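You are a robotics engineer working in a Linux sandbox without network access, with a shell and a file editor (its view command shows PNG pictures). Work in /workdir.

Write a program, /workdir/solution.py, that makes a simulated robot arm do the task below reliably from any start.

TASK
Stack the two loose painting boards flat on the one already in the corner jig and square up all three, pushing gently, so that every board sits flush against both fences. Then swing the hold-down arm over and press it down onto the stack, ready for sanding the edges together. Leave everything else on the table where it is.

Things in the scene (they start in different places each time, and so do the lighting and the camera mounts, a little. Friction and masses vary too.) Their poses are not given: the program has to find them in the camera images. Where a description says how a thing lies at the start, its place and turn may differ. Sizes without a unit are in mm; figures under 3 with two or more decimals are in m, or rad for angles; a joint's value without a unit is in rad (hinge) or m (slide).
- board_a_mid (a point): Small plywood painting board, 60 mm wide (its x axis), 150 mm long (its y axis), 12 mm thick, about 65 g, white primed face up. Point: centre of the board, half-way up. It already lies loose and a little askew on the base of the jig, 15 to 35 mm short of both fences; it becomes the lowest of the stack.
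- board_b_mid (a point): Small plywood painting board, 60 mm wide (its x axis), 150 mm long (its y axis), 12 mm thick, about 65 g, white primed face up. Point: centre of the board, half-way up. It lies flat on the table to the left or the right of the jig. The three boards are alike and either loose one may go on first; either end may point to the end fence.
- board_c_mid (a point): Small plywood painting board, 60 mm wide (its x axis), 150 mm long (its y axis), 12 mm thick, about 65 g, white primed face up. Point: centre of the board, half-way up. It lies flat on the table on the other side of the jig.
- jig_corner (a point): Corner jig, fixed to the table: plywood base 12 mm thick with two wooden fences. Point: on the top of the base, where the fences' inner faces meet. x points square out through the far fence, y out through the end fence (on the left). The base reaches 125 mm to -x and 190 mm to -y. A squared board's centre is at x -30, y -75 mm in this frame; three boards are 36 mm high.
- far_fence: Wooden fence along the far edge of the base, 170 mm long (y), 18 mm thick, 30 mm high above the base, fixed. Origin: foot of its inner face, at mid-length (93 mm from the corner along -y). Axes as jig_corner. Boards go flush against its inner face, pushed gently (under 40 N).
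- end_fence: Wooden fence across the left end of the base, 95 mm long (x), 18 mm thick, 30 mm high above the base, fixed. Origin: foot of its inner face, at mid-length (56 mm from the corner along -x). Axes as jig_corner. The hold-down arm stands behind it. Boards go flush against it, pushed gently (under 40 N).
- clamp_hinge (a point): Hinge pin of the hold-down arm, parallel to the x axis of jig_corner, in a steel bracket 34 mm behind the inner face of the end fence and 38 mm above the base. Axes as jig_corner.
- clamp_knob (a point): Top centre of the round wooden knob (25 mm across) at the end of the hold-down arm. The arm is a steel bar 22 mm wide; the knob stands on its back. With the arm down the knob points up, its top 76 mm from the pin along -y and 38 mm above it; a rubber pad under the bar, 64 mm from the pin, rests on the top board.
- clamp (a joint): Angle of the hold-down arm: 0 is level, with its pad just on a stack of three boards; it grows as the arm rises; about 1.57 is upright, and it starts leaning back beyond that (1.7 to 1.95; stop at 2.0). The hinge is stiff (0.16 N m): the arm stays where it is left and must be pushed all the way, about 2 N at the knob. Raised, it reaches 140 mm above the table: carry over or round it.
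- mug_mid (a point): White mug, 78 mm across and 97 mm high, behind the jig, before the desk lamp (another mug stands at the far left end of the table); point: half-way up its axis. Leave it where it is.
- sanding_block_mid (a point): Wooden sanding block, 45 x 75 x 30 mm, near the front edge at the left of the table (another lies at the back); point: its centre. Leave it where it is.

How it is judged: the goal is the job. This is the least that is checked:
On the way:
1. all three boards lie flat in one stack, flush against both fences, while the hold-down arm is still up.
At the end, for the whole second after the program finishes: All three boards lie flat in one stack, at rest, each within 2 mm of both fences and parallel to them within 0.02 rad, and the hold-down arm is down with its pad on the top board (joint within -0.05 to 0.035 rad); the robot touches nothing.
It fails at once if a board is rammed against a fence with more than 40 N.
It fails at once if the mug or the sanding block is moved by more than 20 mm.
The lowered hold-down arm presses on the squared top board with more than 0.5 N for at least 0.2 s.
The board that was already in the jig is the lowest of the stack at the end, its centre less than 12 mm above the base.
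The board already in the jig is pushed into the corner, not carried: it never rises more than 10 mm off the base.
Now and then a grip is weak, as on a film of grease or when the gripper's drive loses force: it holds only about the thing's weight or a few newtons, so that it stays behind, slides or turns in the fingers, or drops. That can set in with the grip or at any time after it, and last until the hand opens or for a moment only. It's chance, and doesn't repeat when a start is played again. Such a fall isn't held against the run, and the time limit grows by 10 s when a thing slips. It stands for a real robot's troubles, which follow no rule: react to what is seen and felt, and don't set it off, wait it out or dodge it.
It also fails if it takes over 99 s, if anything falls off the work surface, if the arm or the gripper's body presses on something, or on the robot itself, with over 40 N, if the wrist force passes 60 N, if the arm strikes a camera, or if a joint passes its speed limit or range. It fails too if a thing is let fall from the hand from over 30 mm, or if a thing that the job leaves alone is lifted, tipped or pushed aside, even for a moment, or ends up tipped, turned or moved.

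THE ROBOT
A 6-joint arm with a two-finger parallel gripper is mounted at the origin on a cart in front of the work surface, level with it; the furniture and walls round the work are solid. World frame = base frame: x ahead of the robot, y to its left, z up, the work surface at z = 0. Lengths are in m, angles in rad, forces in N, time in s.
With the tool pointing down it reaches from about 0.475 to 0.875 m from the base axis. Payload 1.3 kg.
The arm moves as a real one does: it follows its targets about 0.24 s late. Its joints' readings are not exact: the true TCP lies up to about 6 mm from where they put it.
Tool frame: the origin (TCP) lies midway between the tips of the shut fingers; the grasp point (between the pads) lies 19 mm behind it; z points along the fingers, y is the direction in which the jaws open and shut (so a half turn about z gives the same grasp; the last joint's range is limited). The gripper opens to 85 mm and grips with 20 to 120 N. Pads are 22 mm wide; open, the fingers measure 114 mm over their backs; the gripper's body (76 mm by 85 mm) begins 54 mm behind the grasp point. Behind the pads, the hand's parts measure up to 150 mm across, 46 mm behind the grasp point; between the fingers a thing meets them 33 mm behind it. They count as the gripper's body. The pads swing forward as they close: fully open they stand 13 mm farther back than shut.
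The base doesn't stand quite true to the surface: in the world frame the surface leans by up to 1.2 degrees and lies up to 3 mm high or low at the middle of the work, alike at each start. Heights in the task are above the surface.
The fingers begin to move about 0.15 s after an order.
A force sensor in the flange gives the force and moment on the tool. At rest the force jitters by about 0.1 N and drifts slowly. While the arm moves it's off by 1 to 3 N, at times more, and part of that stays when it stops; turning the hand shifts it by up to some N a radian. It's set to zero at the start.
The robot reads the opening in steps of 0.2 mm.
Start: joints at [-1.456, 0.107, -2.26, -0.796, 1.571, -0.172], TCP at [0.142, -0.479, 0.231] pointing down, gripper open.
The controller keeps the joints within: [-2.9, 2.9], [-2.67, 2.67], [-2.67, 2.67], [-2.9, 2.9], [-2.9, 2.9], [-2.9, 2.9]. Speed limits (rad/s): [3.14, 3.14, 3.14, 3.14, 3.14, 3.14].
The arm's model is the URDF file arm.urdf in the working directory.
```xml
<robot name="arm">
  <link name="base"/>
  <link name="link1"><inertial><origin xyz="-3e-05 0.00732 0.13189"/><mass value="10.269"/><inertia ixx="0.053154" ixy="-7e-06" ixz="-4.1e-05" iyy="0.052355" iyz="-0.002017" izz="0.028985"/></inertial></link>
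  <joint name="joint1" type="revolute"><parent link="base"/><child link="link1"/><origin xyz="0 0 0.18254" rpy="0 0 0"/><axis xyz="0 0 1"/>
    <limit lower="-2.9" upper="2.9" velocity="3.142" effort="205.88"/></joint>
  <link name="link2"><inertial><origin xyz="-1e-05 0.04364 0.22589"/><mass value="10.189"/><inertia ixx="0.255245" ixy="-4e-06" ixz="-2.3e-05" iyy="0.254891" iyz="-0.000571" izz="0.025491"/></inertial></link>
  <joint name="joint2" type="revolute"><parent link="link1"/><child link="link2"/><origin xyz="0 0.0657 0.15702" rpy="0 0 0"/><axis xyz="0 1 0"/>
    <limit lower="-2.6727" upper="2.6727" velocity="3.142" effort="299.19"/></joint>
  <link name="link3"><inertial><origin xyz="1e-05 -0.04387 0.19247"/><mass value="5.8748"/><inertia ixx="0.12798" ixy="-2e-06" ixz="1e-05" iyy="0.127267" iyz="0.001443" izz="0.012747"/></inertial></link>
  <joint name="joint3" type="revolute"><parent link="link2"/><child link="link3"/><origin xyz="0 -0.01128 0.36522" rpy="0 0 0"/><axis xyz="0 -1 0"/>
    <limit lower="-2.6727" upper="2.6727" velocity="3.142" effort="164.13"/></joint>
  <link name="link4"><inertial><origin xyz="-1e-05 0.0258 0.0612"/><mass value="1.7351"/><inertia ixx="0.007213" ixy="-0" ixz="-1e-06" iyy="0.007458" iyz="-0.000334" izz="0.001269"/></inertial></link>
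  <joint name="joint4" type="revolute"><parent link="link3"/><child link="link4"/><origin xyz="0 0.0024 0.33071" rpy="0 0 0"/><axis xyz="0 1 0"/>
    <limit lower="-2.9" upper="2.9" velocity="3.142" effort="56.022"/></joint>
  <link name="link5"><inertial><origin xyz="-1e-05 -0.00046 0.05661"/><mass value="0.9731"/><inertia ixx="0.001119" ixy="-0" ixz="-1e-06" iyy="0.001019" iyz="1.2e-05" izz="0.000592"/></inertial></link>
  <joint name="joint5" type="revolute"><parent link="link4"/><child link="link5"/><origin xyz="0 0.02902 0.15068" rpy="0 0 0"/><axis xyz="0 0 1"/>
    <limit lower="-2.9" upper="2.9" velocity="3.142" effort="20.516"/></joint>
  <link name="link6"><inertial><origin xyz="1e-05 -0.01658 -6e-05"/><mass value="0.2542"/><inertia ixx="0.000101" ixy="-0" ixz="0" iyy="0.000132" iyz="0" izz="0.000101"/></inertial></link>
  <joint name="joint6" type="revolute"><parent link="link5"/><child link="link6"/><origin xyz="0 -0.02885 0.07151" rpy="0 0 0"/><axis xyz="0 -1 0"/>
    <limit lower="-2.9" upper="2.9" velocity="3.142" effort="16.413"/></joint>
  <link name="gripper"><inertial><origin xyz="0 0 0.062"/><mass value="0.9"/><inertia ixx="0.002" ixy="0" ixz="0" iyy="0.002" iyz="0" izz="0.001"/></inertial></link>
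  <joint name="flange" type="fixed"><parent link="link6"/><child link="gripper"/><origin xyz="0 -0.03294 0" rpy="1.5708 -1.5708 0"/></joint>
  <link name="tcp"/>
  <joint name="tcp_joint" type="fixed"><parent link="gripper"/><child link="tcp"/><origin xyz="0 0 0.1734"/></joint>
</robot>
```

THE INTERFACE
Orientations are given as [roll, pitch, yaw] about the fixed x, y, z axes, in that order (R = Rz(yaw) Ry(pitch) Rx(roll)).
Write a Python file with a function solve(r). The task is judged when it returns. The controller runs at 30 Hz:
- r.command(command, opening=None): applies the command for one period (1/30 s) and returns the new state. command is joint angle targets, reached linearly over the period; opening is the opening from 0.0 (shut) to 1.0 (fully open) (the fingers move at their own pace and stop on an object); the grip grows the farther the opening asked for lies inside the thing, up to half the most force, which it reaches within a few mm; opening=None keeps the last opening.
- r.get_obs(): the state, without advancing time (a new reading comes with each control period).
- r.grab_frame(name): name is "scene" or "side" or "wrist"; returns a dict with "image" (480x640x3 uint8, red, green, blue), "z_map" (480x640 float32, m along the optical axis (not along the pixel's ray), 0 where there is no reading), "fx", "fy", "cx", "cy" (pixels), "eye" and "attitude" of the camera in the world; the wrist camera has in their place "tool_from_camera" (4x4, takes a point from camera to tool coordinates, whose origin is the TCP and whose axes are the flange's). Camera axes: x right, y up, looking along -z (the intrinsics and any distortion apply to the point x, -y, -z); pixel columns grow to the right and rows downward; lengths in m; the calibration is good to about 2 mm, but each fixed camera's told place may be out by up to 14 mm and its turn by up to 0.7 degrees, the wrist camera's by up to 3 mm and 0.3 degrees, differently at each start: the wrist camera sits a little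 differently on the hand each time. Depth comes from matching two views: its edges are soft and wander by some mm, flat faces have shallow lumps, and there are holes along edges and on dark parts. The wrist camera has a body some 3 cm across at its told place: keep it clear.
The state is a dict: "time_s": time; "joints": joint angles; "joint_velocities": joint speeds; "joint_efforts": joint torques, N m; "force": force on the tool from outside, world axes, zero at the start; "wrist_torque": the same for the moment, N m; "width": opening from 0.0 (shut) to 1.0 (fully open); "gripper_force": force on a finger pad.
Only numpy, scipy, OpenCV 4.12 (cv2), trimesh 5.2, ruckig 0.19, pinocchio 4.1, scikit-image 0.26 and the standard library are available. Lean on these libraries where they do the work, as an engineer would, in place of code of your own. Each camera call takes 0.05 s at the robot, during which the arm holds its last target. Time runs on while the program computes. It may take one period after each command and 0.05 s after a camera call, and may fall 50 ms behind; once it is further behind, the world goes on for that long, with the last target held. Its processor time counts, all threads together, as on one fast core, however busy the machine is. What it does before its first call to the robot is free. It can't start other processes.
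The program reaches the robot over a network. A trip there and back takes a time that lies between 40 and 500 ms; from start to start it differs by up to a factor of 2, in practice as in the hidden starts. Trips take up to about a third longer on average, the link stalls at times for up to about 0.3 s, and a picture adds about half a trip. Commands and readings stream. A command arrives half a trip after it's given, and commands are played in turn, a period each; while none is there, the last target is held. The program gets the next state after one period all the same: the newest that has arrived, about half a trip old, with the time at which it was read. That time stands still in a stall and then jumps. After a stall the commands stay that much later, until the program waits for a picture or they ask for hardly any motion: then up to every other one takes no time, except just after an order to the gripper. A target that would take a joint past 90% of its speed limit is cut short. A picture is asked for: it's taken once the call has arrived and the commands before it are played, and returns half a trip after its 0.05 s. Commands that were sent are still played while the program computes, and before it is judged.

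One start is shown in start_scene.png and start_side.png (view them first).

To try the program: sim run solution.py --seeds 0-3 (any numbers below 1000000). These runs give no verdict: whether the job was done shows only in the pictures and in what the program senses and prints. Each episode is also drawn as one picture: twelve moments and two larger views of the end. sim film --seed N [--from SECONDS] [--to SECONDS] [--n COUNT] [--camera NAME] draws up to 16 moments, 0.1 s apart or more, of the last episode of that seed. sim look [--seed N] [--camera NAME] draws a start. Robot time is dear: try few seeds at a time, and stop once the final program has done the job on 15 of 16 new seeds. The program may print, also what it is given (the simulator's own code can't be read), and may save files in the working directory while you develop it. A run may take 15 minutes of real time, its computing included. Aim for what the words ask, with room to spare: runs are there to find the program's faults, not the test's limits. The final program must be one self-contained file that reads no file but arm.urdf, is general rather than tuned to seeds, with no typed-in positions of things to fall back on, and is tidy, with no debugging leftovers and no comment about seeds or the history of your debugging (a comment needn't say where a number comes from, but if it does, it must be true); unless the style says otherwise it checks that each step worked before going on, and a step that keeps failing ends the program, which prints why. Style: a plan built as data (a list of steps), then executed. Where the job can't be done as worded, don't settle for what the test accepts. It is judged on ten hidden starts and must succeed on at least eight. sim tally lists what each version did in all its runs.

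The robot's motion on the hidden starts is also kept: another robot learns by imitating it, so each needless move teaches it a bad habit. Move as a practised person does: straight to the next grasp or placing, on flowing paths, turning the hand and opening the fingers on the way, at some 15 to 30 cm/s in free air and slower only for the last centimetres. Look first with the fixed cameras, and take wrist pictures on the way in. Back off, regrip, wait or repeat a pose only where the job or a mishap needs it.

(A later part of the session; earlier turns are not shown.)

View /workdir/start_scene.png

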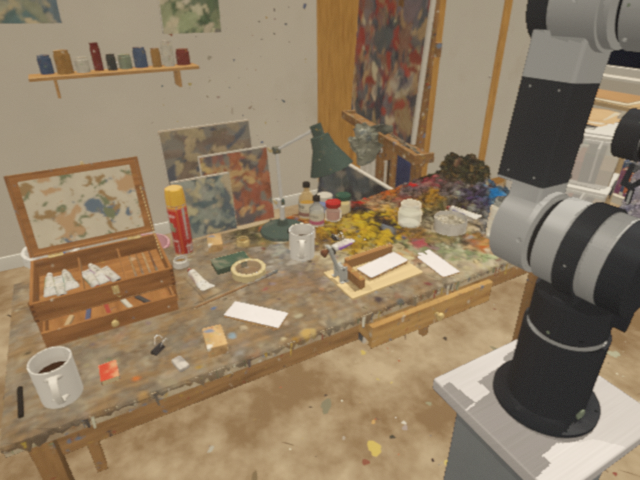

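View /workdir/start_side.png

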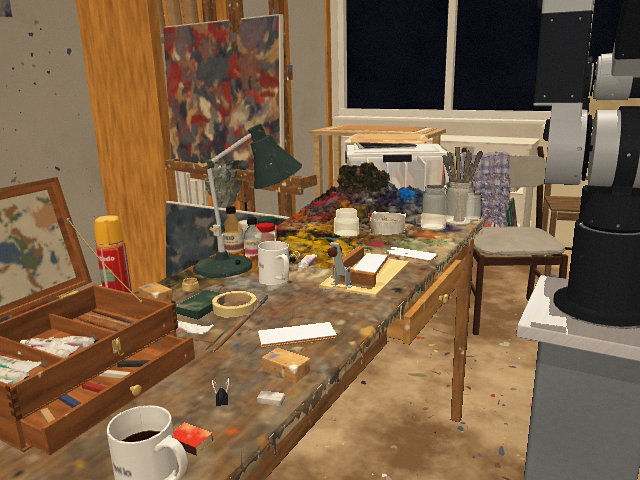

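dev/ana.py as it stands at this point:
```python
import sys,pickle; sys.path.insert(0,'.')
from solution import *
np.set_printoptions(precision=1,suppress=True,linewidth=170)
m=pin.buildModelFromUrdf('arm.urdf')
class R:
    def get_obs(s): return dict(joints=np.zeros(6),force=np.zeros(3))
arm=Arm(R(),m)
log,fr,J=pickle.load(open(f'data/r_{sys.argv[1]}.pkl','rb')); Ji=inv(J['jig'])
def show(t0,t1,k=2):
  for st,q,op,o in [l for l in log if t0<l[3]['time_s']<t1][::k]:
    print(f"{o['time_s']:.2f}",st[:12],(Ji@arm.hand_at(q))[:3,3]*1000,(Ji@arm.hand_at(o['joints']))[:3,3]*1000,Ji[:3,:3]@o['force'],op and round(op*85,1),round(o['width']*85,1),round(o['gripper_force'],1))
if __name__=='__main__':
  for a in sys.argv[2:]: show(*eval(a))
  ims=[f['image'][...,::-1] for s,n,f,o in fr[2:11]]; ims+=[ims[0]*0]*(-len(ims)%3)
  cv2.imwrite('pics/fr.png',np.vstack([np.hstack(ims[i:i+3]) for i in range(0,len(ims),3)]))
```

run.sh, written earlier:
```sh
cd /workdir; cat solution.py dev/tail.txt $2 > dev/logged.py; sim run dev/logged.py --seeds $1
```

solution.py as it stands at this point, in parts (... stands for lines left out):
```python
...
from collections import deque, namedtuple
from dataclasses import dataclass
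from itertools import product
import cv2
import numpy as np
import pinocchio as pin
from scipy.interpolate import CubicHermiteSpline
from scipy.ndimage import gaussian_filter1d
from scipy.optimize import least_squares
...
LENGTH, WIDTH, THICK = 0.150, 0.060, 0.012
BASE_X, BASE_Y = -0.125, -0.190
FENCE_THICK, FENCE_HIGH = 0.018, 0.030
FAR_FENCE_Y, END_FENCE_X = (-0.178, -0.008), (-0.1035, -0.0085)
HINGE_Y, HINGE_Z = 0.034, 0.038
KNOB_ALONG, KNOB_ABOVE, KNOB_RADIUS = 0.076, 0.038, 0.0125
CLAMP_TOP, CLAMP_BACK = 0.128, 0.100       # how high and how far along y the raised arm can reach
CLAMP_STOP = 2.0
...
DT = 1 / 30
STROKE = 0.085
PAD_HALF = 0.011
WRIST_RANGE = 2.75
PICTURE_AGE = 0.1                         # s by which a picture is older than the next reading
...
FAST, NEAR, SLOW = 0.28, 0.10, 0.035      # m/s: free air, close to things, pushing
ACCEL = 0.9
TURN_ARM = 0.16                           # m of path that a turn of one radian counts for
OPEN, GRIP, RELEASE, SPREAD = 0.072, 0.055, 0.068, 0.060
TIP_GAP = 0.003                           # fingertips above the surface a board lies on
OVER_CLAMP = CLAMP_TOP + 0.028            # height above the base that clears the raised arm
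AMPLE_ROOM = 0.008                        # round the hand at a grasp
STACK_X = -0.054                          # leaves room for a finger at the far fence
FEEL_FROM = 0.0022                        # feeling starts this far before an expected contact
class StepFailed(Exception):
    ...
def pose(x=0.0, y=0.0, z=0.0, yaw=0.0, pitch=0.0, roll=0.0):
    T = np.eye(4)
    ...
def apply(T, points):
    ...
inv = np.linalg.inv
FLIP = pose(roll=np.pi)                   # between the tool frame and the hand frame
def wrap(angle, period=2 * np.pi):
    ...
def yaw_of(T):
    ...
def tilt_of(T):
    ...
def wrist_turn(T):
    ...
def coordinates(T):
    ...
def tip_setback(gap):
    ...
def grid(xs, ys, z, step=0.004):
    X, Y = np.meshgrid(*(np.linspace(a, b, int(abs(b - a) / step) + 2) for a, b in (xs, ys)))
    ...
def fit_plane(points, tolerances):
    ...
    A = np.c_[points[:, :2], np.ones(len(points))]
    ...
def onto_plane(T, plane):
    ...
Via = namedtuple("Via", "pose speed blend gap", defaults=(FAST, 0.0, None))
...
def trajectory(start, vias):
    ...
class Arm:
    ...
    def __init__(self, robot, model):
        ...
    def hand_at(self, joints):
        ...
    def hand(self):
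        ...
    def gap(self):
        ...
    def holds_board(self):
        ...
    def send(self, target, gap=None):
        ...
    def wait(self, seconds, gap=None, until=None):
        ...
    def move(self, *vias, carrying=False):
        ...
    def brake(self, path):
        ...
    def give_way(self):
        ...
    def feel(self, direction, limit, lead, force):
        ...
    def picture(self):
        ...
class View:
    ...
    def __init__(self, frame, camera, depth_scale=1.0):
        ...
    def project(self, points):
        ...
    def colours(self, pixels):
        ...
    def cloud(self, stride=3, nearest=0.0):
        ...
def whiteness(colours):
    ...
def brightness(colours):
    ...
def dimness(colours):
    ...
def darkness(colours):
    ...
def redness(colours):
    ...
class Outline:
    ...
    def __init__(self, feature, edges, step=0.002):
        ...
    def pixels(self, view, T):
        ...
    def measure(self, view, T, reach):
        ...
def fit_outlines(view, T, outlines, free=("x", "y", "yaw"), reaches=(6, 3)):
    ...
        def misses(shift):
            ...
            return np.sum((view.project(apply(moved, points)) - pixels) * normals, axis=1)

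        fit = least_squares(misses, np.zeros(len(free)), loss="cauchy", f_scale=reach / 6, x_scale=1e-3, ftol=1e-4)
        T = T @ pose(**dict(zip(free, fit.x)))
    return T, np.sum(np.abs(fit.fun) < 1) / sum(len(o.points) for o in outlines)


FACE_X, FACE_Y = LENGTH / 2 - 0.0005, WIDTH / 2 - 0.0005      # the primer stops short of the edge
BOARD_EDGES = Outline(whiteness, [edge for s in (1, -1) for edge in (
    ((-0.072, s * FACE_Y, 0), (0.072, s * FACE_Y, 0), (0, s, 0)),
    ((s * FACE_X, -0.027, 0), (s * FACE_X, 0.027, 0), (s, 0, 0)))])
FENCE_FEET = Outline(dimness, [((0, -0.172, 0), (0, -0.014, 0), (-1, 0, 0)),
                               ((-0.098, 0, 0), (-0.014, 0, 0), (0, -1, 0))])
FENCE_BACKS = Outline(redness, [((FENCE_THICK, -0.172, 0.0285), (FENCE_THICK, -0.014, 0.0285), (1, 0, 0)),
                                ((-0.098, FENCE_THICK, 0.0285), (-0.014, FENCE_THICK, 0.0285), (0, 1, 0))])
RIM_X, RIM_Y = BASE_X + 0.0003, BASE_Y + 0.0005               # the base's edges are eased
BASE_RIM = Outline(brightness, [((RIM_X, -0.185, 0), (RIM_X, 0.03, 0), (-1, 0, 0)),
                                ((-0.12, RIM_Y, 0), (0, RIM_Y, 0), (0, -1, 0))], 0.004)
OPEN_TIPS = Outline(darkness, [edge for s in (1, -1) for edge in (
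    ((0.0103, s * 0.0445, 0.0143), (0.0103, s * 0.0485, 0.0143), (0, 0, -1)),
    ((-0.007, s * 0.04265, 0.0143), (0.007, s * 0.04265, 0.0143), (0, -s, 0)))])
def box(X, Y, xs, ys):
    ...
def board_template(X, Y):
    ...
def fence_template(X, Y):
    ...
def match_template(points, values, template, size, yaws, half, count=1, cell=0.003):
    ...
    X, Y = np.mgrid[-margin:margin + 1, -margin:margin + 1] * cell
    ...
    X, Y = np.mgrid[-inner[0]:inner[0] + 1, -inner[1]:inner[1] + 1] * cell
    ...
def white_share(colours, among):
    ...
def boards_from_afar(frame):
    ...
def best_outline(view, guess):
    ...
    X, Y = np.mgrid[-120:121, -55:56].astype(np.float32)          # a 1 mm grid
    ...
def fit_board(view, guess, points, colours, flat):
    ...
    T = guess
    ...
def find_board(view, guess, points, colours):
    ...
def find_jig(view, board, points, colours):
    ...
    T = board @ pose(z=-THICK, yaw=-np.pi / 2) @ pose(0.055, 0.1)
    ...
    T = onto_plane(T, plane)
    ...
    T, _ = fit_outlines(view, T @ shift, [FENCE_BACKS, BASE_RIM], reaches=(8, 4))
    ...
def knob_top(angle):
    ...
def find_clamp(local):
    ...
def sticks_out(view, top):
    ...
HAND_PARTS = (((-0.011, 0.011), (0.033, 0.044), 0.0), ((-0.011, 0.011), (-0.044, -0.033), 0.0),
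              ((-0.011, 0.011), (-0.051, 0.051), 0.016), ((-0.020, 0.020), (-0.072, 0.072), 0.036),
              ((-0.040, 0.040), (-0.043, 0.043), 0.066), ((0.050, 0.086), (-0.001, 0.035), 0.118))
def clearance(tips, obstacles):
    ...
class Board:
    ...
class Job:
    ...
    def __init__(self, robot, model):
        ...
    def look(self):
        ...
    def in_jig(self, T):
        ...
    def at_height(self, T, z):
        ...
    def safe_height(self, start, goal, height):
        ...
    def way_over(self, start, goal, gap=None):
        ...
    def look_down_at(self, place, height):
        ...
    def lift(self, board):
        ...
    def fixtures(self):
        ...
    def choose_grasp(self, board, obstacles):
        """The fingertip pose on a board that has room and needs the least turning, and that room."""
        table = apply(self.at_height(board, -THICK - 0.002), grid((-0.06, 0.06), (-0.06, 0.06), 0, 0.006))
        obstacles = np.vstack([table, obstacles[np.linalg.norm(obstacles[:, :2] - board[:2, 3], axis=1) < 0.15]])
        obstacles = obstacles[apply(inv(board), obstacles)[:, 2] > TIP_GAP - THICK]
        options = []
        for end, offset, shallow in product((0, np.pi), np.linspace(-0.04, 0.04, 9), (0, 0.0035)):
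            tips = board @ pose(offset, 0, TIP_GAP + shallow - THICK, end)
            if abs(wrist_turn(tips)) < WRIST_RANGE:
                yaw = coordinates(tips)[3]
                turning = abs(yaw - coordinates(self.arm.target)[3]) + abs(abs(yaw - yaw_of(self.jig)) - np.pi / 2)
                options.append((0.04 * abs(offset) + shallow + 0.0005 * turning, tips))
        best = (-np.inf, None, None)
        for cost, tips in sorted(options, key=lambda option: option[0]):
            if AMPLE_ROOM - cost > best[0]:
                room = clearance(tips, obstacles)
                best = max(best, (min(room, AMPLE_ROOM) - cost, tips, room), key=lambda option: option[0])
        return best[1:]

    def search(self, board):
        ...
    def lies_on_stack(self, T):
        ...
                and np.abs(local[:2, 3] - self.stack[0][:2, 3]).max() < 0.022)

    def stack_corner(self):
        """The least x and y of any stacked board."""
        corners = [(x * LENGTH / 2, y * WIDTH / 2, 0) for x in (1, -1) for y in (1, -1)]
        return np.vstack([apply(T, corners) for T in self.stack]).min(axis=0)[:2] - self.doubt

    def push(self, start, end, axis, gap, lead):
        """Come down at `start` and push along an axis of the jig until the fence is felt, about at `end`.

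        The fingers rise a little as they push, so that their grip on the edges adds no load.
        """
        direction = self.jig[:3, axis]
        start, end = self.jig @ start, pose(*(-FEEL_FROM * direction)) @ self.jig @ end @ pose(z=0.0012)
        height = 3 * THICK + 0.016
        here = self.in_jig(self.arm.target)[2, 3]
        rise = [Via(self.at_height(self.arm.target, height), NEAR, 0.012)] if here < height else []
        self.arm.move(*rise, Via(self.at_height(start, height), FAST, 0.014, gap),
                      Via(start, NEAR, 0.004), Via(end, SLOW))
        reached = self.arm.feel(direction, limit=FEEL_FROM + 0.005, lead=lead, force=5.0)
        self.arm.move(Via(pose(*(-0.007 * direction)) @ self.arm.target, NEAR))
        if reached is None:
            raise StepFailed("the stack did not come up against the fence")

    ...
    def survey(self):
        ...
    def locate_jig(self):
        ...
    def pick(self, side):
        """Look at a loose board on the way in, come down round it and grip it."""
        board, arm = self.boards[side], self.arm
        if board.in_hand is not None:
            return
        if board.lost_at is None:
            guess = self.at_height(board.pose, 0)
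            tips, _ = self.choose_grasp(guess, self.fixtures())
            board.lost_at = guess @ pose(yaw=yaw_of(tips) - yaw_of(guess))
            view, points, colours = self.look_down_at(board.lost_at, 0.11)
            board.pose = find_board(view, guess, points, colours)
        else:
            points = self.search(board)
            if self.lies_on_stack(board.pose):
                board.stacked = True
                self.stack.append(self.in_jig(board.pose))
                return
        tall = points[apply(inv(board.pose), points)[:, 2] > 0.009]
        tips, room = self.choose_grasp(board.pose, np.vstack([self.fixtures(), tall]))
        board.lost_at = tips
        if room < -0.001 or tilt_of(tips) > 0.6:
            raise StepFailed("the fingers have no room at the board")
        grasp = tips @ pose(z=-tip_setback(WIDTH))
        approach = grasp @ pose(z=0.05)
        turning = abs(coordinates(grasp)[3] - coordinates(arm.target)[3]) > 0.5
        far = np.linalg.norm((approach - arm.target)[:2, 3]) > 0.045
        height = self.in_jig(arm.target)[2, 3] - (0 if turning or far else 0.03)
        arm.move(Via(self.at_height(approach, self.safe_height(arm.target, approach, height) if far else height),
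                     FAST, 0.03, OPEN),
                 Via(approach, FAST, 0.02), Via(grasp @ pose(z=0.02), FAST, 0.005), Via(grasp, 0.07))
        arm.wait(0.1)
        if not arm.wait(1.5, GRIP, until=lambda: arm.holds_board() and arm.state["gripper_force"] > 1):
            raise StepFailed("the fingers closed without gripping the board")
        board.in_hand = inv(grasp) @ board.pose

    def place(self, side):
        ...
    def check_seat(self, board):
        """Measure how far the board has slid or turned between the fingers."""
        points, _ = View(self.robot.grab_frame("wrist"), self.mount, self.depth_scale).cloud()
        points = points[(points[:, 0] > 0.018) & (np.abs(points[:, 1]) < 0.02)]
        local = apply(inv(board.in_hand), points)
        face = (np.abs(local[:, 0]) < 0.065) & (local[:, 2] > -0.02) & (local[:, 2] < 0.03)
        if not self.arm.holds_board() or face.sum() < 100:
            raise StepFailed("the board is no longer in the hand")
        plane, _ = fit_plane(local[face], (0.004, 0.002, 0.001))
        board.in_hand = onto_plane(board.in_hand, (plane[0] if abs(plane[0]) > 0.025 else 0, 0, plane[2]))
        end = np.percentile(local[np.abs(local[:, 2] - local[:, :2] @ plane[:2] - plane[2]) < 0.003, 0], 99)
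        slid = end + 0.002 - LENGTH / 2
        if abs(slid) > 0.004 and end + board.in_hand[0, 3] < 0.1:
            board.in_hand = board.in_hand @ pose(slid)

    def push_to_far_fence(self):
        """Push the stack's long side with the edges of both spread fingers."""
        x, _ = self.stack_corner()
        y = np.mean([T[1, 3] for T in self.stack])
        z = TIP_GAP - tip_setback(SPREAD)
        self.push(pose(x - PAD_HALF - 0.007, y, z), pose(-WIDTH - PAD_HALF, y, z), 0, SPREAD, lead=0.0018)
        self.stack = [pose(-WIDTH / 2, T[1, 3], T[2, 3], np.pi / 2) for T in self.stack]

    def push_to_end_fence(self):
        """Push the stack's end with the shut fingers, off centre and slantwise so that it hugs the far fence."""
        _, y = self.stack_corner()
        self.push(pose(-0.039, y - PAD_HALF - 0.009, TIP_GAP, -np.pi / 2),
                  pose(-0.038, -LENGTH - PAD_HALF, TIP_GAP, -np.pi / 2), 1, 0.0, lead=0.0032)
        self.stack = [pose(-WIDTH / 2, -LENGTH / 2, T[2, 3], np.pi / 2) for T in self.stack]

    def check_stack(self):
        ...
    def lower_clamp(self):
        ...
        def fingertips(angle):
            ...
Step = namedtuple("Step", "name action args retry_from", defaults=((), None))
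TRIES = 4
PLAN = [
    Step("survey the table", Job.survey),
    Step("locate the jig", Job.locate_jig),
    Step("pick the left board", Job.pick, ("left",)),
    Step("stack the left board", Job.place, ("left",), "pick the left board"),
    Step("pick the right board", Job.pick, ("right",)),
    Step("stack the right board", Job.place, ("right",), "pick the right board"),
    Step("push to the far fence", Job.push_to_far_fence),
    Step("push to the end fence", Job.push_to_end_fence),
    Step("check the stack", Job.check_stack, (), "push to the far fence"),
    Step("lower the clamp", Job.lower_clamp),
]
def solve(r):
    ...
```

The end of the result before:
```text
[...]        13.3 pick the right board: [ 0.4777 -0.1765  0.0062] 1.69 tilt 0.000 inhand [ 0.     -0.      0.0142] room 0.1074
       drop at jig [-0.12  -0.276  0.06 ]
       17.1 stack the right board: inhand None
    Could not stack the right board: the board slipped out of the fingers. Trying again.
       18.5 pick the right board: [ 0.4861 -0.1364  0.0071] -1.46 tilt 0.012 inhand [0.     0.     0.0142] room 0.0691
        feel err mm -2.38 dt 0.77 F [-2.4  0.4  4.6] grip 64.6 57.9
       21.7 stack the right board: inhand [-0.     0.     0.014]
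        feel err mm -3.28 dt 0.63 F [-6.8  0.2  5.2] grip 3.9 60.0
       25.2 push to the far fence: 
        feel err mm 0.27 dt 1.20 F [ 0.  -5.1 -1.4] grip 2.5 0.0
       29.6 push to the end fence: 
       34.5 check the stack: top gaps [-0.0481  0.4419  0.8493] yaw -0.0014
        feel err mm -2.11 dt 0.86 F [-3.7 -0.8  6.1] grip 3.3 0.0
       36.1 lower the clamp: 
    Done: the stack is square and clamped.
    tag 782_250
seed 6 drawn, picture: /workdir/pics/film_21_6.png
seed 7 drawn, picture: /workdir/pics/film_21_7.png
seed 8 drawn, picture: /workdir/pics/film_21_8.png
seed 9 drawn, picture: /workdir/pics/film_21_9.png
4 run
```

```bash
cd /workdir; python - <<'E'
import pickle,cv2,numpy as np
ims=[]
for t,ii in(('503_229',(4,)),('802_126',(4,5,-1)),('782_250',(2,5,-2,-1)),('859_018',(3,))):
    log,fr,J=pickle.load(open(f'data/r_{t}.pkl','rb')); ims+=[fr[i][2]['image'][...,::-1] for i in ii]
cv2.imwrite('pics/fr2.png',np.vstack([np.hstack(ims[i:i+3]) for i in (0,3,6)]))
E
python dev/ana.py 782_250 27.5,29.8,3;  python dev/ana.py 503_229 9.9,11.2,3; python dev/ana.py 802_126 18.3,20.2,3
```

View /workdir/pics/fr2.png

```text
27.52 push to the  [-108.4  -91.    -1.9] [-120.4  -91.1   14.1] [-1.1  1.9  0.8] None 60.0 0.0
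27.63 push to the  [-104.9  -91.    -1.8] [-120.   -91.2    5.4] [-1.5  2.8 -0.3] None 60.0 0.0
27.73 push to the  [-101.4  -91.    -1.7] [-117.6  -91.5    1.5] [-1.5  3.2 -0.9] None 60.0 0.0
27.82 push to the  [-97.9 -91.   -1.6] [-114.2  -91.6    0.8] [-1.8  3.1 -0.8] None 60.0 0.0
27.93 push to the  [-94.4 -91.   -1.5] [-110.9  -91.4   -0.1] [-2.3  2.3 -0.8] None 60.0 0.0
28.02 push to the  [-90.9 -91.   -1.4] [-107.8  -91.3   -0.7] [-2.2  3.  -1. ] None 60.0 0.0
28.12 push to the  [-87.4 -91.   -1.3] [-104.8  -91.1   -1.4] [-1.9  2.6 -1. ] None 60.0 0.0
28.23 push to the  [-83.9 -91.   -1.2] [-101.8  -91.    -2.1] [-2.   2.6 -0.4] None 60.0 0.0
28.33 push to the  [-80.4 -91.   -1.2] [-98.2 -90.9  -2.3] [-2.4  3.2 -0.2] None 60.0 0.6
28.43 push to the  [-76.9 -91.   -1.1] [-95.3 -90.8  -2.3] [-3.   3.4 -0.4] None 60.0 0.6
28.53 push to the  [-74. -91.  -1.] [-91.2 -90.9  -2. ] [-2.4  2.4 -2. ] None 60.0 0.4
28.62 push to the  [-73.2 -91.   -1. ] [-87.8 -91.   -1.7] [-2.4  3.  -2. ] None 60.0 0.5
28.73 push to the  [-73.2 -91.   -1. ] [-84.1 -90.9  -1.6] [-4.1  2.9 -0.8] None 60.0 1.1
28.82 push to the  [-73.2 -91.   -1. ] [-81.  -90.8  -1.5] [-3.7  3.3 -1.1] None 60.0 0.7
28.91 push to the  [-73.2 -91.   -1. ] [-77.9 -90.9  -1.3] [-4.   2.8 -1.8] None 60.0 0.8
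29.02 push to the  [-73.2 -91.   -1. ] [-75.3 -91.   -1.2] [-3.6  3.5 -1.9] None 60.0 0.9
29.12 push to the  [-72.9 -91.   -1. ] [-74.6 -90.9  -1.2] [-7.5  3.6  2.6] None 60.0 3.1
29.23 push to the  [-72.5 -91.   -1. ] [-74.3 -90.9  -1.2] [-8.2  4.1  3.3] None 60.0 3.4
29.33 push to the  [-72.9 -91.   -1. ] [-74.2 -90.8  -1.2] [-8.3  3.6  2.9] None 60.0 3.0
29.42 push to the  [-76.6 -91.   -1. ] [-73.6 -90.9  -1.2] [-3.4  3.6 -1.1] None 60.0 1.1
29.52 push to the  [-79.3 -91.   -1. ] [-72.8 -91.1  -0.9] [-3.1  3.3 -1.5] None 60.0 0.7
29.61 push to the  [-79.5 -91.   -0.9] [-72.6 -91.2  -0.8] [-2.8  2.9 -1.2] None 60.0 0.6
29.72 push to the  [-79.5 -91.    1.7] [-73.4 -91.   -0.4] [-2.   2.1 -0.1] None 60.0 0.0
9.92 stack the le [-50.5  35.3 156. ] [-47.3 125.6 157.5] [-1.1  1.7  0. ] None 57.9 64.4
10.02 stack the le [-51.3   7.7 156. ] [-47.9  99.1 157.7] [ 0.1 -0.3 -0.8] None 57.9 64.4
10.11 stack the le [-52.  -19.9 156. ] [-48.6  77.9 157.9] [-0.2  0.9  0.3] None 57.9 64.4
10.22 stack the le [-52.7 -47.4 153.4] [-49.2  50.6 158. ] [ 0.3 -0.1  0.2] None 57.9 64.4
10.32 stack the le [-53.4 -72.2 142.2] [-49.8  24.  158.1] [-0.6 -0.7 -0.7] None 57.9 64.4
10.42 stack the le [-53.8 -88.9 121. ] [-50.3  -3.2 158.1] [-1.2  0.3 -1.1] None 57.9 64.4
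10.48 stack the le [-54.  -95.6  94. ] [-50.2 -21.2 157.5] [ 0.5  1.7 -0.1] None 57.9 64.4
10.62 stack the le [-54.  -96.1  67.2] [-49.3 -55.1 150.2] [ 1.1 -1.6  1.1] None 57.9 64.4
10.72 stack the le [-54.  -96.1  46.8] [-49.5 -74.7 134.4] [ 2.2 -2.6 -0.6] None 60.4 0.0
10.80 stack the le [-54.  -96.1  36.3] [-50.5 -84.8 119. ] [ 0.8 -1.3 -0.6] None 67.9 0.0
10.91 stack the le [-54.  -96.1  33.3] [-49.5 -91.9  97.2] [ 0.4 -1.7  2.2] None 68.1 0.0
11.02 stack the le [-54.  -96.1  32.9] [-51.5 -94.6  71.8] [-1.  -0.5  0.4] None 68.1 0.0
11.11 pick the lef [-54.  -96.1  33.3] [-52.9 -95.5  54.7] [ 0.2 -0.6  1. ] None 68.1 0.0
18.31 stack the ri [-101.5 -211.2   60. ] [-148.1 -321.7   59.3] [-1.   0.5 -0.2] None 57.9 64.1
18.41 stack the ri [ -90.8 -186.1   60. ] [-138.3 -297.    59. ] [-0.1  1.4 -0. ] None 57.9 64.1
18.51 stack the ri [ -80.2 -161.1   60. ] [-128.3 -272.1   59. ] [-2.4  1.9 -0. ] None 57.9 64.1
18.59 stack the ri [ -69.6 -136.4   60. ] [-118.9 -251.6   59.9] [-0.7  2.5 -0.1] None 57.9 64.1
18.70 stack the ri [ -61. -116.   60.] [-107.4 -224.5   59.9] [-0.5  1.2 -0.6] None 57.9 64.1
18.81 stack the ri [ -55.5 -103.1   58.7] [ -96.  -197.4   59.8] [ 1.  -0.1 -0.3] None 57.9 64.1
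18.91 stack the ri [-54.  -99.6  49.6] [ -85.4 -172.5   59.7] [-0.5  0.8 -2.5] None 57.9 64.1
19.00 stack the ri [-54.  -99.6  44.3] [ -76.1 -150.2   59.6] [-1.1  1.3  0.6] None 57.9 64.1
19.10 stack the ri [-54.  -99.6  43.8] [ -67.3 -128.8   59.5] [-1.8  0.6  1.1] None 57.9 64.1
19.52 stack the ri [-54.  -98.8  43.8] [ -55.6 -101.5   44.2] [0.1 1.6 0.2] None 68.1 0.0
19.60 stack the ri [-54.  -97.   43.7] [ -54.7 -101.    44.2] [-0.4  1.8 -0. ] None 68.1 0.0
19.71 stack the ri [-54.  -96.4  43.7] [ -54.2 -100.4   44.2] [-0.8  1.7  0.6] None 68.1 0.0
19.82 stack the ri [-54.  -96.4  43.7] [-54.  -98.9  44.1] [-0.7  1.  -0.2] 68.0 68.1 0.0
19.92 stack the ri [-54.  -96.4  43.7] [-54.  -97.4  43.9] [-0.8  1.2  0.3] 68.0 68.1 0.0
20.02 pick the rig [-54.  -96.4  43.8] [-54.  -96.6  43.8] [-0.7  1.1 -0.5] None 68.1 0.0
20.11 pick the rig [-54.  -96.4  46.4] [-54.  -96.4  43.8] [-1.3  1.  -0.1] None 68.1 0.0
```

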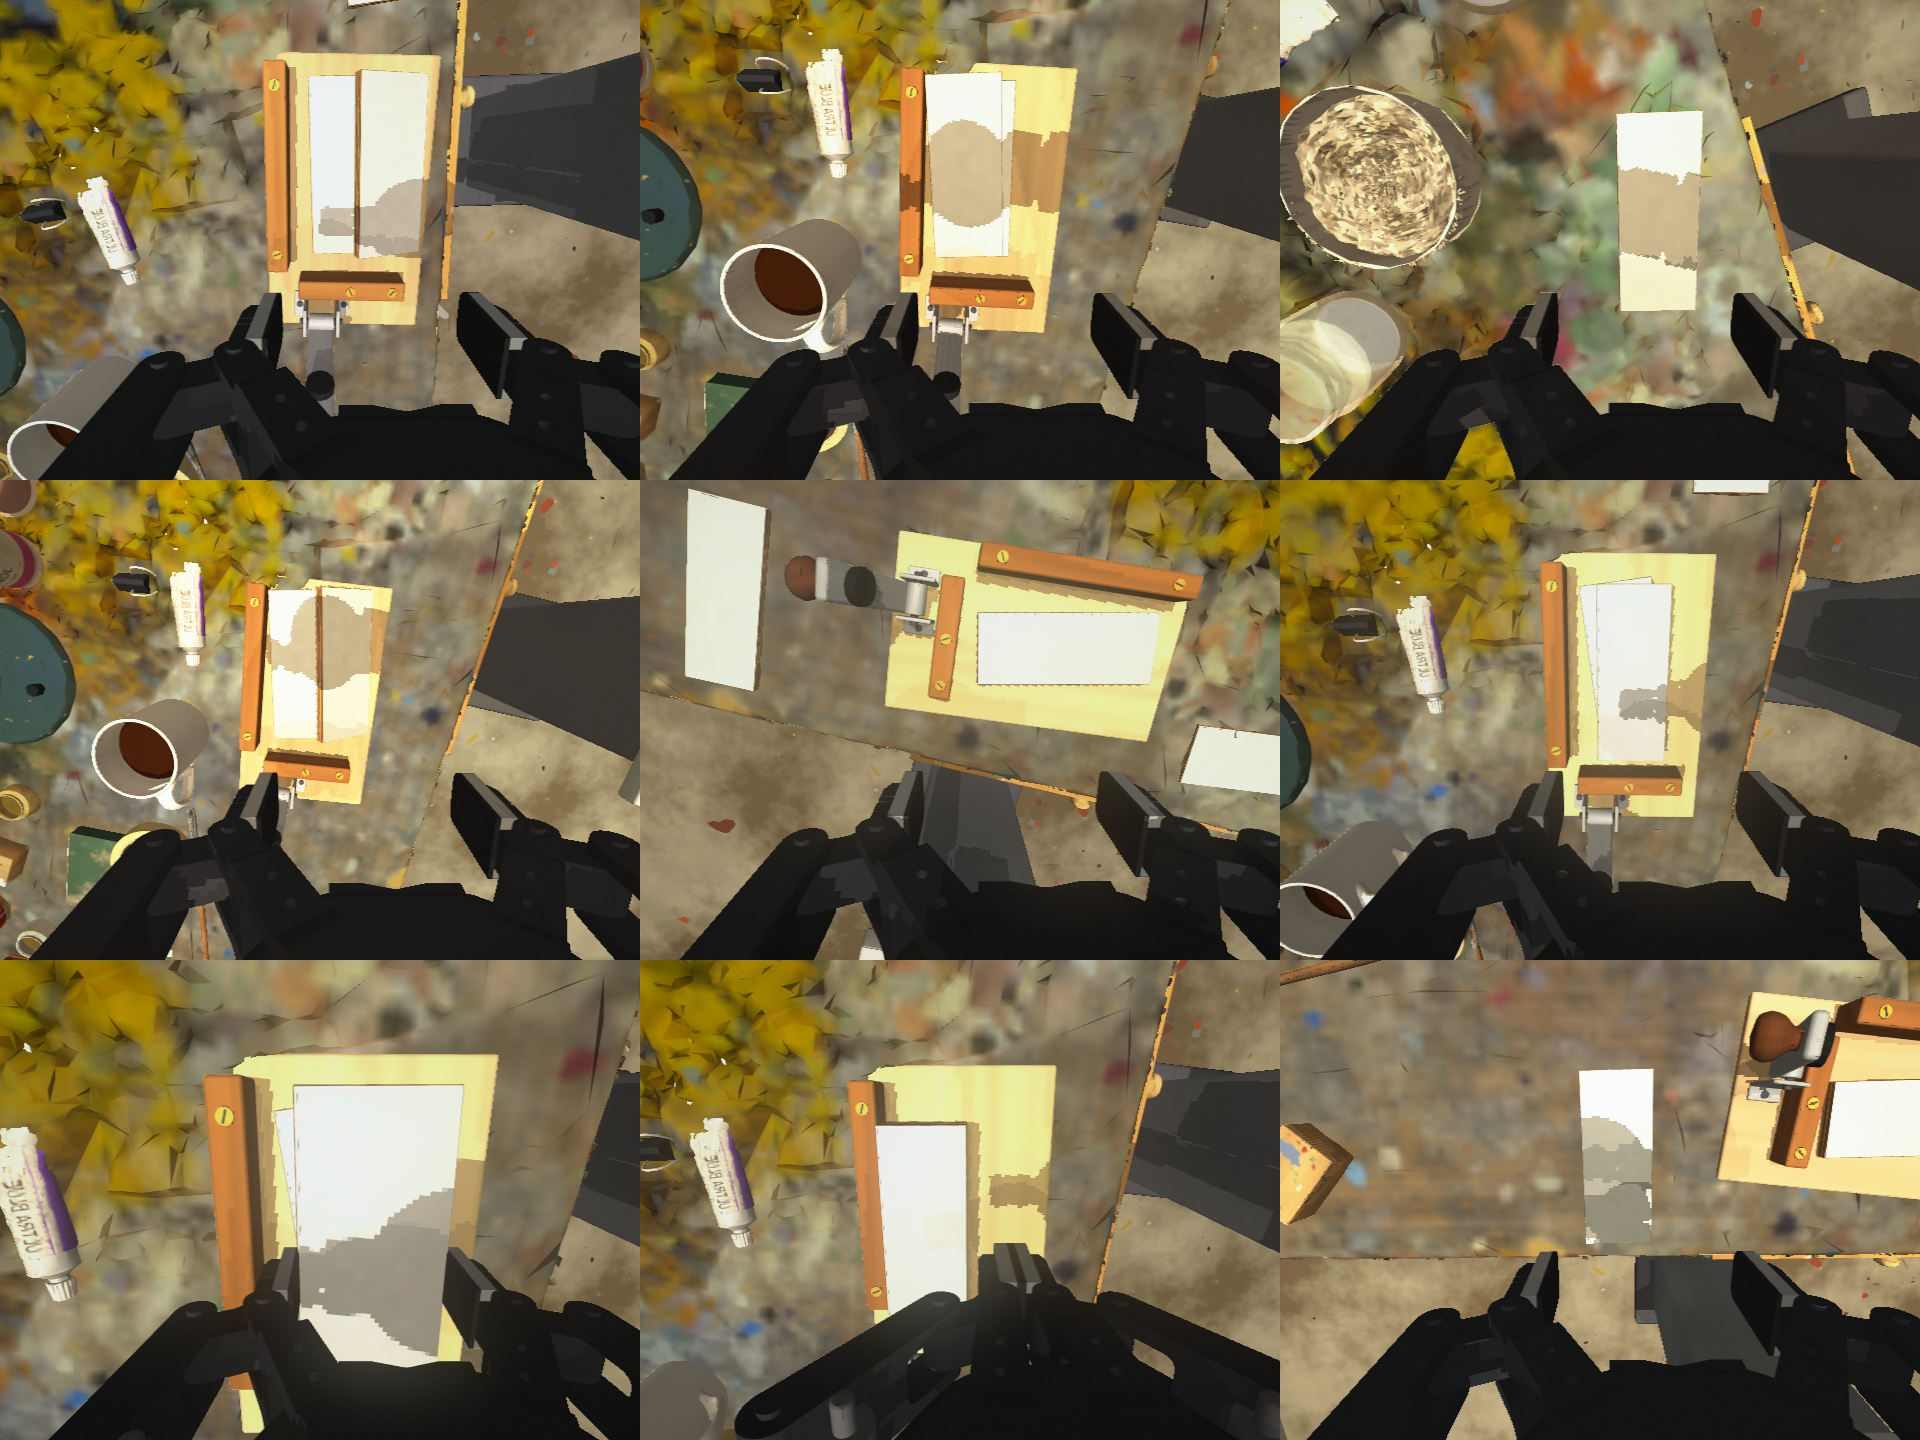

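```bash
cd /workdir; python - <<'E'
exec(open('dev/ed.py').read())
rep("LENGTH / 2 - 0.0005, WIDTH / 2 - 0.0005","LENGTH / 2 - 0.0006, WIDTH / 2 - 0.0006")
rep("""        for end, offset, shallow in product((0, np.pi), np.linspace(-0.04, 0.04, 9), (0, 0.0035)):
            tips = board @ pose(offset, 0, TIP_GAP + shallow - THICK, end)
""","""        lean = pin.rpy.matrixToRpy(self.in_jig(board)[:3, :3])[0]
        upright = board @ pose(roll=-np.clip(lean, -0.14, 0.14)) if abs(lean) > 0.25 else board
        for end, offset, shallow in product((0, np.pi), np.linspace(-0.04, 0.04, 9), (0, 0.0015, 0.0035)):
            tips = upright @ pose(offset, 0, TIP_GAP + shallow - THICK, end)
""")
rep("""        obstacles = obstacles[apply(inv(board), obstacles)[:, 2] > TIP_GAP - THICK]
""","")
rep("""                room = clearance(tips, obstacles)
""","""                room = clearance(tips, obstacles)
""")
rep("grasp @ pose(z=0.05)","grasp @ pose(z=0.04)")
rep("""        board.in_hand = onto_plane(board.in_hand, (plane[0] if abs(plane[0]) > 0.025 else 0, 0, plane[2]))
""","""        board.in_hand = onto_plane(board.in_hand, plane * (np.abs(plane) > (0.025, 0.025, 0)))
""")
rep("def push(self, start, end, axis, gap, lead):","def push(self, start, end, axis, gap, lead, force):")
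rep("lead=lead, force=5.0","lead=lead, force=force")
rep("0, SPREAD, lead=0.0018)","0, SPREAD, lead=0.002, force=8.0)")
rep("1, 0.0, lead=0.0032)","1, 0.0, lead=0.0034, force=6.0)")
save()
E
sh dev/run.sh 6 dev/drop.txt; sh dev/run.sh 8 dev/drop.txt; sh dev/run.sh 10-11 dev/drop.txt
```

```text
seed 6: ran (28.02 s, 0.17 s of it while the program computed)
  peaks (forces smoothed over 0.04 s; joint_speed as a share of its limit): {'wrist_N': 9.12, 'joint_speed': 0.75}
  printed:
        0.0 survey the table: 
        0.0 locate the jig: jig [0.5463 0.1015 0.0102] -0.044 n [ 0.0029 -0.0126] A [-0.0459 -0.0961] 0.028 clamp -0.0290
        4.0 pick the left board: [0.5129 0.3576 0.0122] 1.88 tilt 0.000 inhand [-0.      0.      0.0142] room 0.1326
    drop at {'stack the left board': 67, 'stack the right board': 37}
       drop at jig [-0.054 -0.092  0.112]
        8.1 stack the left board: inhand None
    Could not stack the left board: the board slipped out of the fingers. Trying again.
       10.9 pick the left board: [0.5098 0.0001 0.033 ] -1.59 tilt 0.005 inhand None room 0.1326
       12.6 stack the left board: inhand None
       12.6 pick the right board: [ 0.4683 -0.197   0.0058] 1.69 tilt 0.000 inhand [0.     0.     0.0142] room 0.0858
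       drop at jig [-0.055 -0.122  0.06 ]
       16.4 stack the right board: inhand None
    Could not stack the right board: the board slipped out of the fingers. Trying again.
       18.4 pick the right board: [ 0.465  -0.0282  0.0388] 1.55 tilt 0.698 inhand None room 0.0064
    Could not pick the right board: the pose is out of the arm's reach. Trying again.
       20.1 pick the right board: [ 0.4652 -0.0282  0.0379] 1.55 tilt 0.705 inhand None room 0.0033
    Could not pick the right board: the pose is out of the arm's reach. Trying again.
       22.5 pick the right board: [ 0.4654 -0.0276  0.0373] -1.59 tilt 0.710 inhand None room 0.0029
    Could not pick the right board: the pose is out of the arm's reach. Trying again.
       24.5 pick the right board: [ 0.4655 -0.0277  0.0375] -1.59 tilt 0.716 inhand None room -0.0002
    Stopped: could not pick the right board in 4 tries: the pose is out of the arm's reach.
    tag 503_229
seed 6 drawn, picture: /workdir/pics/film_22_6.png
1 run
seed 8: ran (45.58 s, 0.07 s of it while the program computed)
  peaks (forces smoothed over 0.04 s; joint_speed as a share of its limit): {'wrist_N': 23.78, 'joint_speed': 0.53}
  printed:
        0.0 survey the table: 
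        0.0 locate the jig: jig [0.6129 0.1879 0.011 ] 0.117 n [ 0.0046 -0.0092] A [-0.0478 -0.0997] 0.037 clamp -0.0293
        4.3 pick the left board: [0.4947 0.4014 0.0128] 2.66 tilt 0.000 inhand [-0.      0.      0.0142] room 0.0431
    drop at {'stack the left board': 68, 'stack the right board': 54}
       drop at jig [-0.054 -0.097  0.11 ]
        8.2 stack the left board: inhand None
    Could not stack the left board: the board slipped out of the fingers. Trying again.
       11.0 pick the left board: [0.5748 0.0762 0.034 ] 1.65 tilt 0.003 inhand None room 0.0431
       12.8 stack the left board: inhand None
       12.8 pick the right board: [ 0.4788 -0.2315  0.0068] 1.21 tilt 0.000 inhand [-0.      0.      0.0142] room 0.0553
       drop at jig [-0.057 -0.107  0.06 ]
       16.8 stack the right board: inhand None
    Could not stack the right board: the board is no longer in the hand. Trying again.
       19.5 pick the right board: [0.5623 0.0721 0.0465] -1.46 tilt 0.004 inhand None room 0.0553
       21.0 stack the right board: inhand None
        feel err mm 0.38 dt 1.23 F [-11.1  -0.1   9.1] grip 6.2 60.0
       21.0 push to the far fence: 
    Could not push to the far fence: the hand ran into something. Trying again.
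        feel err mm 0.34 dt 1.23 F [-7.9 -1.7  6.6] grip 4.3 60.0
       26.4 push to the far fence: 
        feel err mm 0.28 dt 1.37 F [ 0.5 -6.2 -0.6] grip 3.7 0.0
       31.0 push to the end fence: 
       36.5 check the stack: top gaps [ 0.1986 -0.2239  0.3558] yaw -0.0000
        feel err mm -0.63 dt 1.29 F [-2.8 -3.1  5.3] grip 3.1 0.0
       38.0 lower the clamp: 
    Done: the stack is square and clamped.
    tag 802_126
seed 8 drawn, picture: /workdir/pics/film_23_8.png
1 run
seed 10: ran (15.33 s, 0.05 s of it while the program computed)
  peaks (forces smoothed over 0.04 s; joint_speed as a share of its limit): {'wrist_N': 9.94, 'joint_speed': 0.39}
  printed:
        0.0 survey the table: 
        0.0 locate the jig: jig [0.5863 0.1899 0.0115] 0.192 n [ 0.0044 -0.0136] A [-0.0577 -0.0988] 0.157 clamp -0.0302
        4.2 pick the left board: [0.5197 0.4001 0.0127] 0.74 tilt 0.000 inhand [0.     0.     0.0142] room 0.0353
    drop at {'stack the left board': 48, 'stack the right board': 51}
       drop at jig [-0.042  0.047  0.156]
        8.3 stack the left board: inhand None
    Could not stack the left board: the board slipped out of the fingers. Trying again.
       10.5 pick the left board: [0.5197 0.4001 0.0127] 0.74 tilt 0.000 inhand None room 0.0353
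    Could not pick the left board: the fallen board is not in view. Trying again.
       12.2 pick the left board: [0.5197 0.4001 0.0127] 0.74 tilt 0.000 inhand None room 0.0353
    Could not pick the left board: the board's outline is not clear. Trying again.
       13.4 pick the left board: [0.5197 0.4001 0.0127] 0.74 tilt 0.000 inhand None room 0.0353
    Could not pick the left board: the board's outline is not clear. Trying again.
       13.7 pick the left board: [0.5197 0.4001 0.0127] 0.74 tilt 0.000 inhand None room 0.0353
    Stopped: could not pick the left board in 4 tries: the board's outline is not clear.
    tag 831_169
seed 11: ran (51.3 s)
  peaks (forces smoothed over 0.04 s; joint_speed as a share of its limit): {'wrist_N': 42.79, 'joint_speed': 0.51}
  printed:
        0.0 survey the table: 
        0.0 locate the jig: jig [0.6209 0.1454 0.0114] -0.187 n [ 0.0066 -0.0076] A [-0.0485 -0.0978] 0.111 clamp -0.0308
        4.2 pick the left board: [0.573  0.4161 0.0136] 1.67 tilt 0.000 inhand [0.     0.     0.0142] room 0.0403
    drop at {'stack the left board': 61, 'stack the right board': 55}
        8.3 stack the left board: inhand None
    Could not stack the left board: the board slipped out of the fingers. Trying again.
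        9.2 pick the left board: [0.5711 0.4159 0.0138] -1.47 tilt 0.003 inhand [ 0.     -0.      0.0142] room 0.0414
       drop at jig [-0.091  0.193  0.156]
       11.7 stack the left board: inhand None
    Could not stack the left board: the board slipped out of the fingers. Trying again.
       13.4 pick the left board: [0.5796 0.3344 0.0127] 1.54 tilt 0.003 inhand [0.02   0.     0.0142] room 0.0158
       17.0 stack the left board: inhand None
    Could not stack the left board: the hand ran into something. Trying again.
       21.8 pick the left board: [0.5547 0.0774 0.0353] -1.77 tilt 0.008 inhand None room 0.0158
       23.4 stack the left board: inhand None
       23.4 pick the right board: [ 0.4941 -0.1792  0.0083] 0.15 tilt 0.000 inhand [0.     0.     0.0142] room 0.1064
       drop at jig [-0.054 -0.098  0.052]
       27.5 stack the right board: inhand None
    Could not stack the right board: the board slipped out of the fingers. Trying again.
       30.4 pick the right board: [0.5429 0.0565 0.0473] -1.80 tilt 0.008 inhand None room 0.1064
       31.6 stack the right board: inhand None
        feel err mm -0.37 dt 1.46 F [-8.9 -0.9  7.1] grip 4.8 60.0
       31.6 push to the far fence: 
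        feel err mm 1.12 dt 1.58 F [-3.3 -5.9  0.6] grip 4.1 0.0
       36.5 push to the end fence: 
       42.0 check the stack: top gaps [ 0.4669 -1.2367 -0.1237] yaw -0.0012
        feel err mm 0.29 dt 1.45 F [-3.1 -2.6  5.1] grip 2.9 0.0
       43.6 lower the clamp: 
    Done: the stack is square and clamped.
    tag 841_142
seed 10 drawn, picture: /workdir/pics/film_25_10.png
seed 11 drawn, picture: /workdir/pics/film_25_11.png
2 run
```

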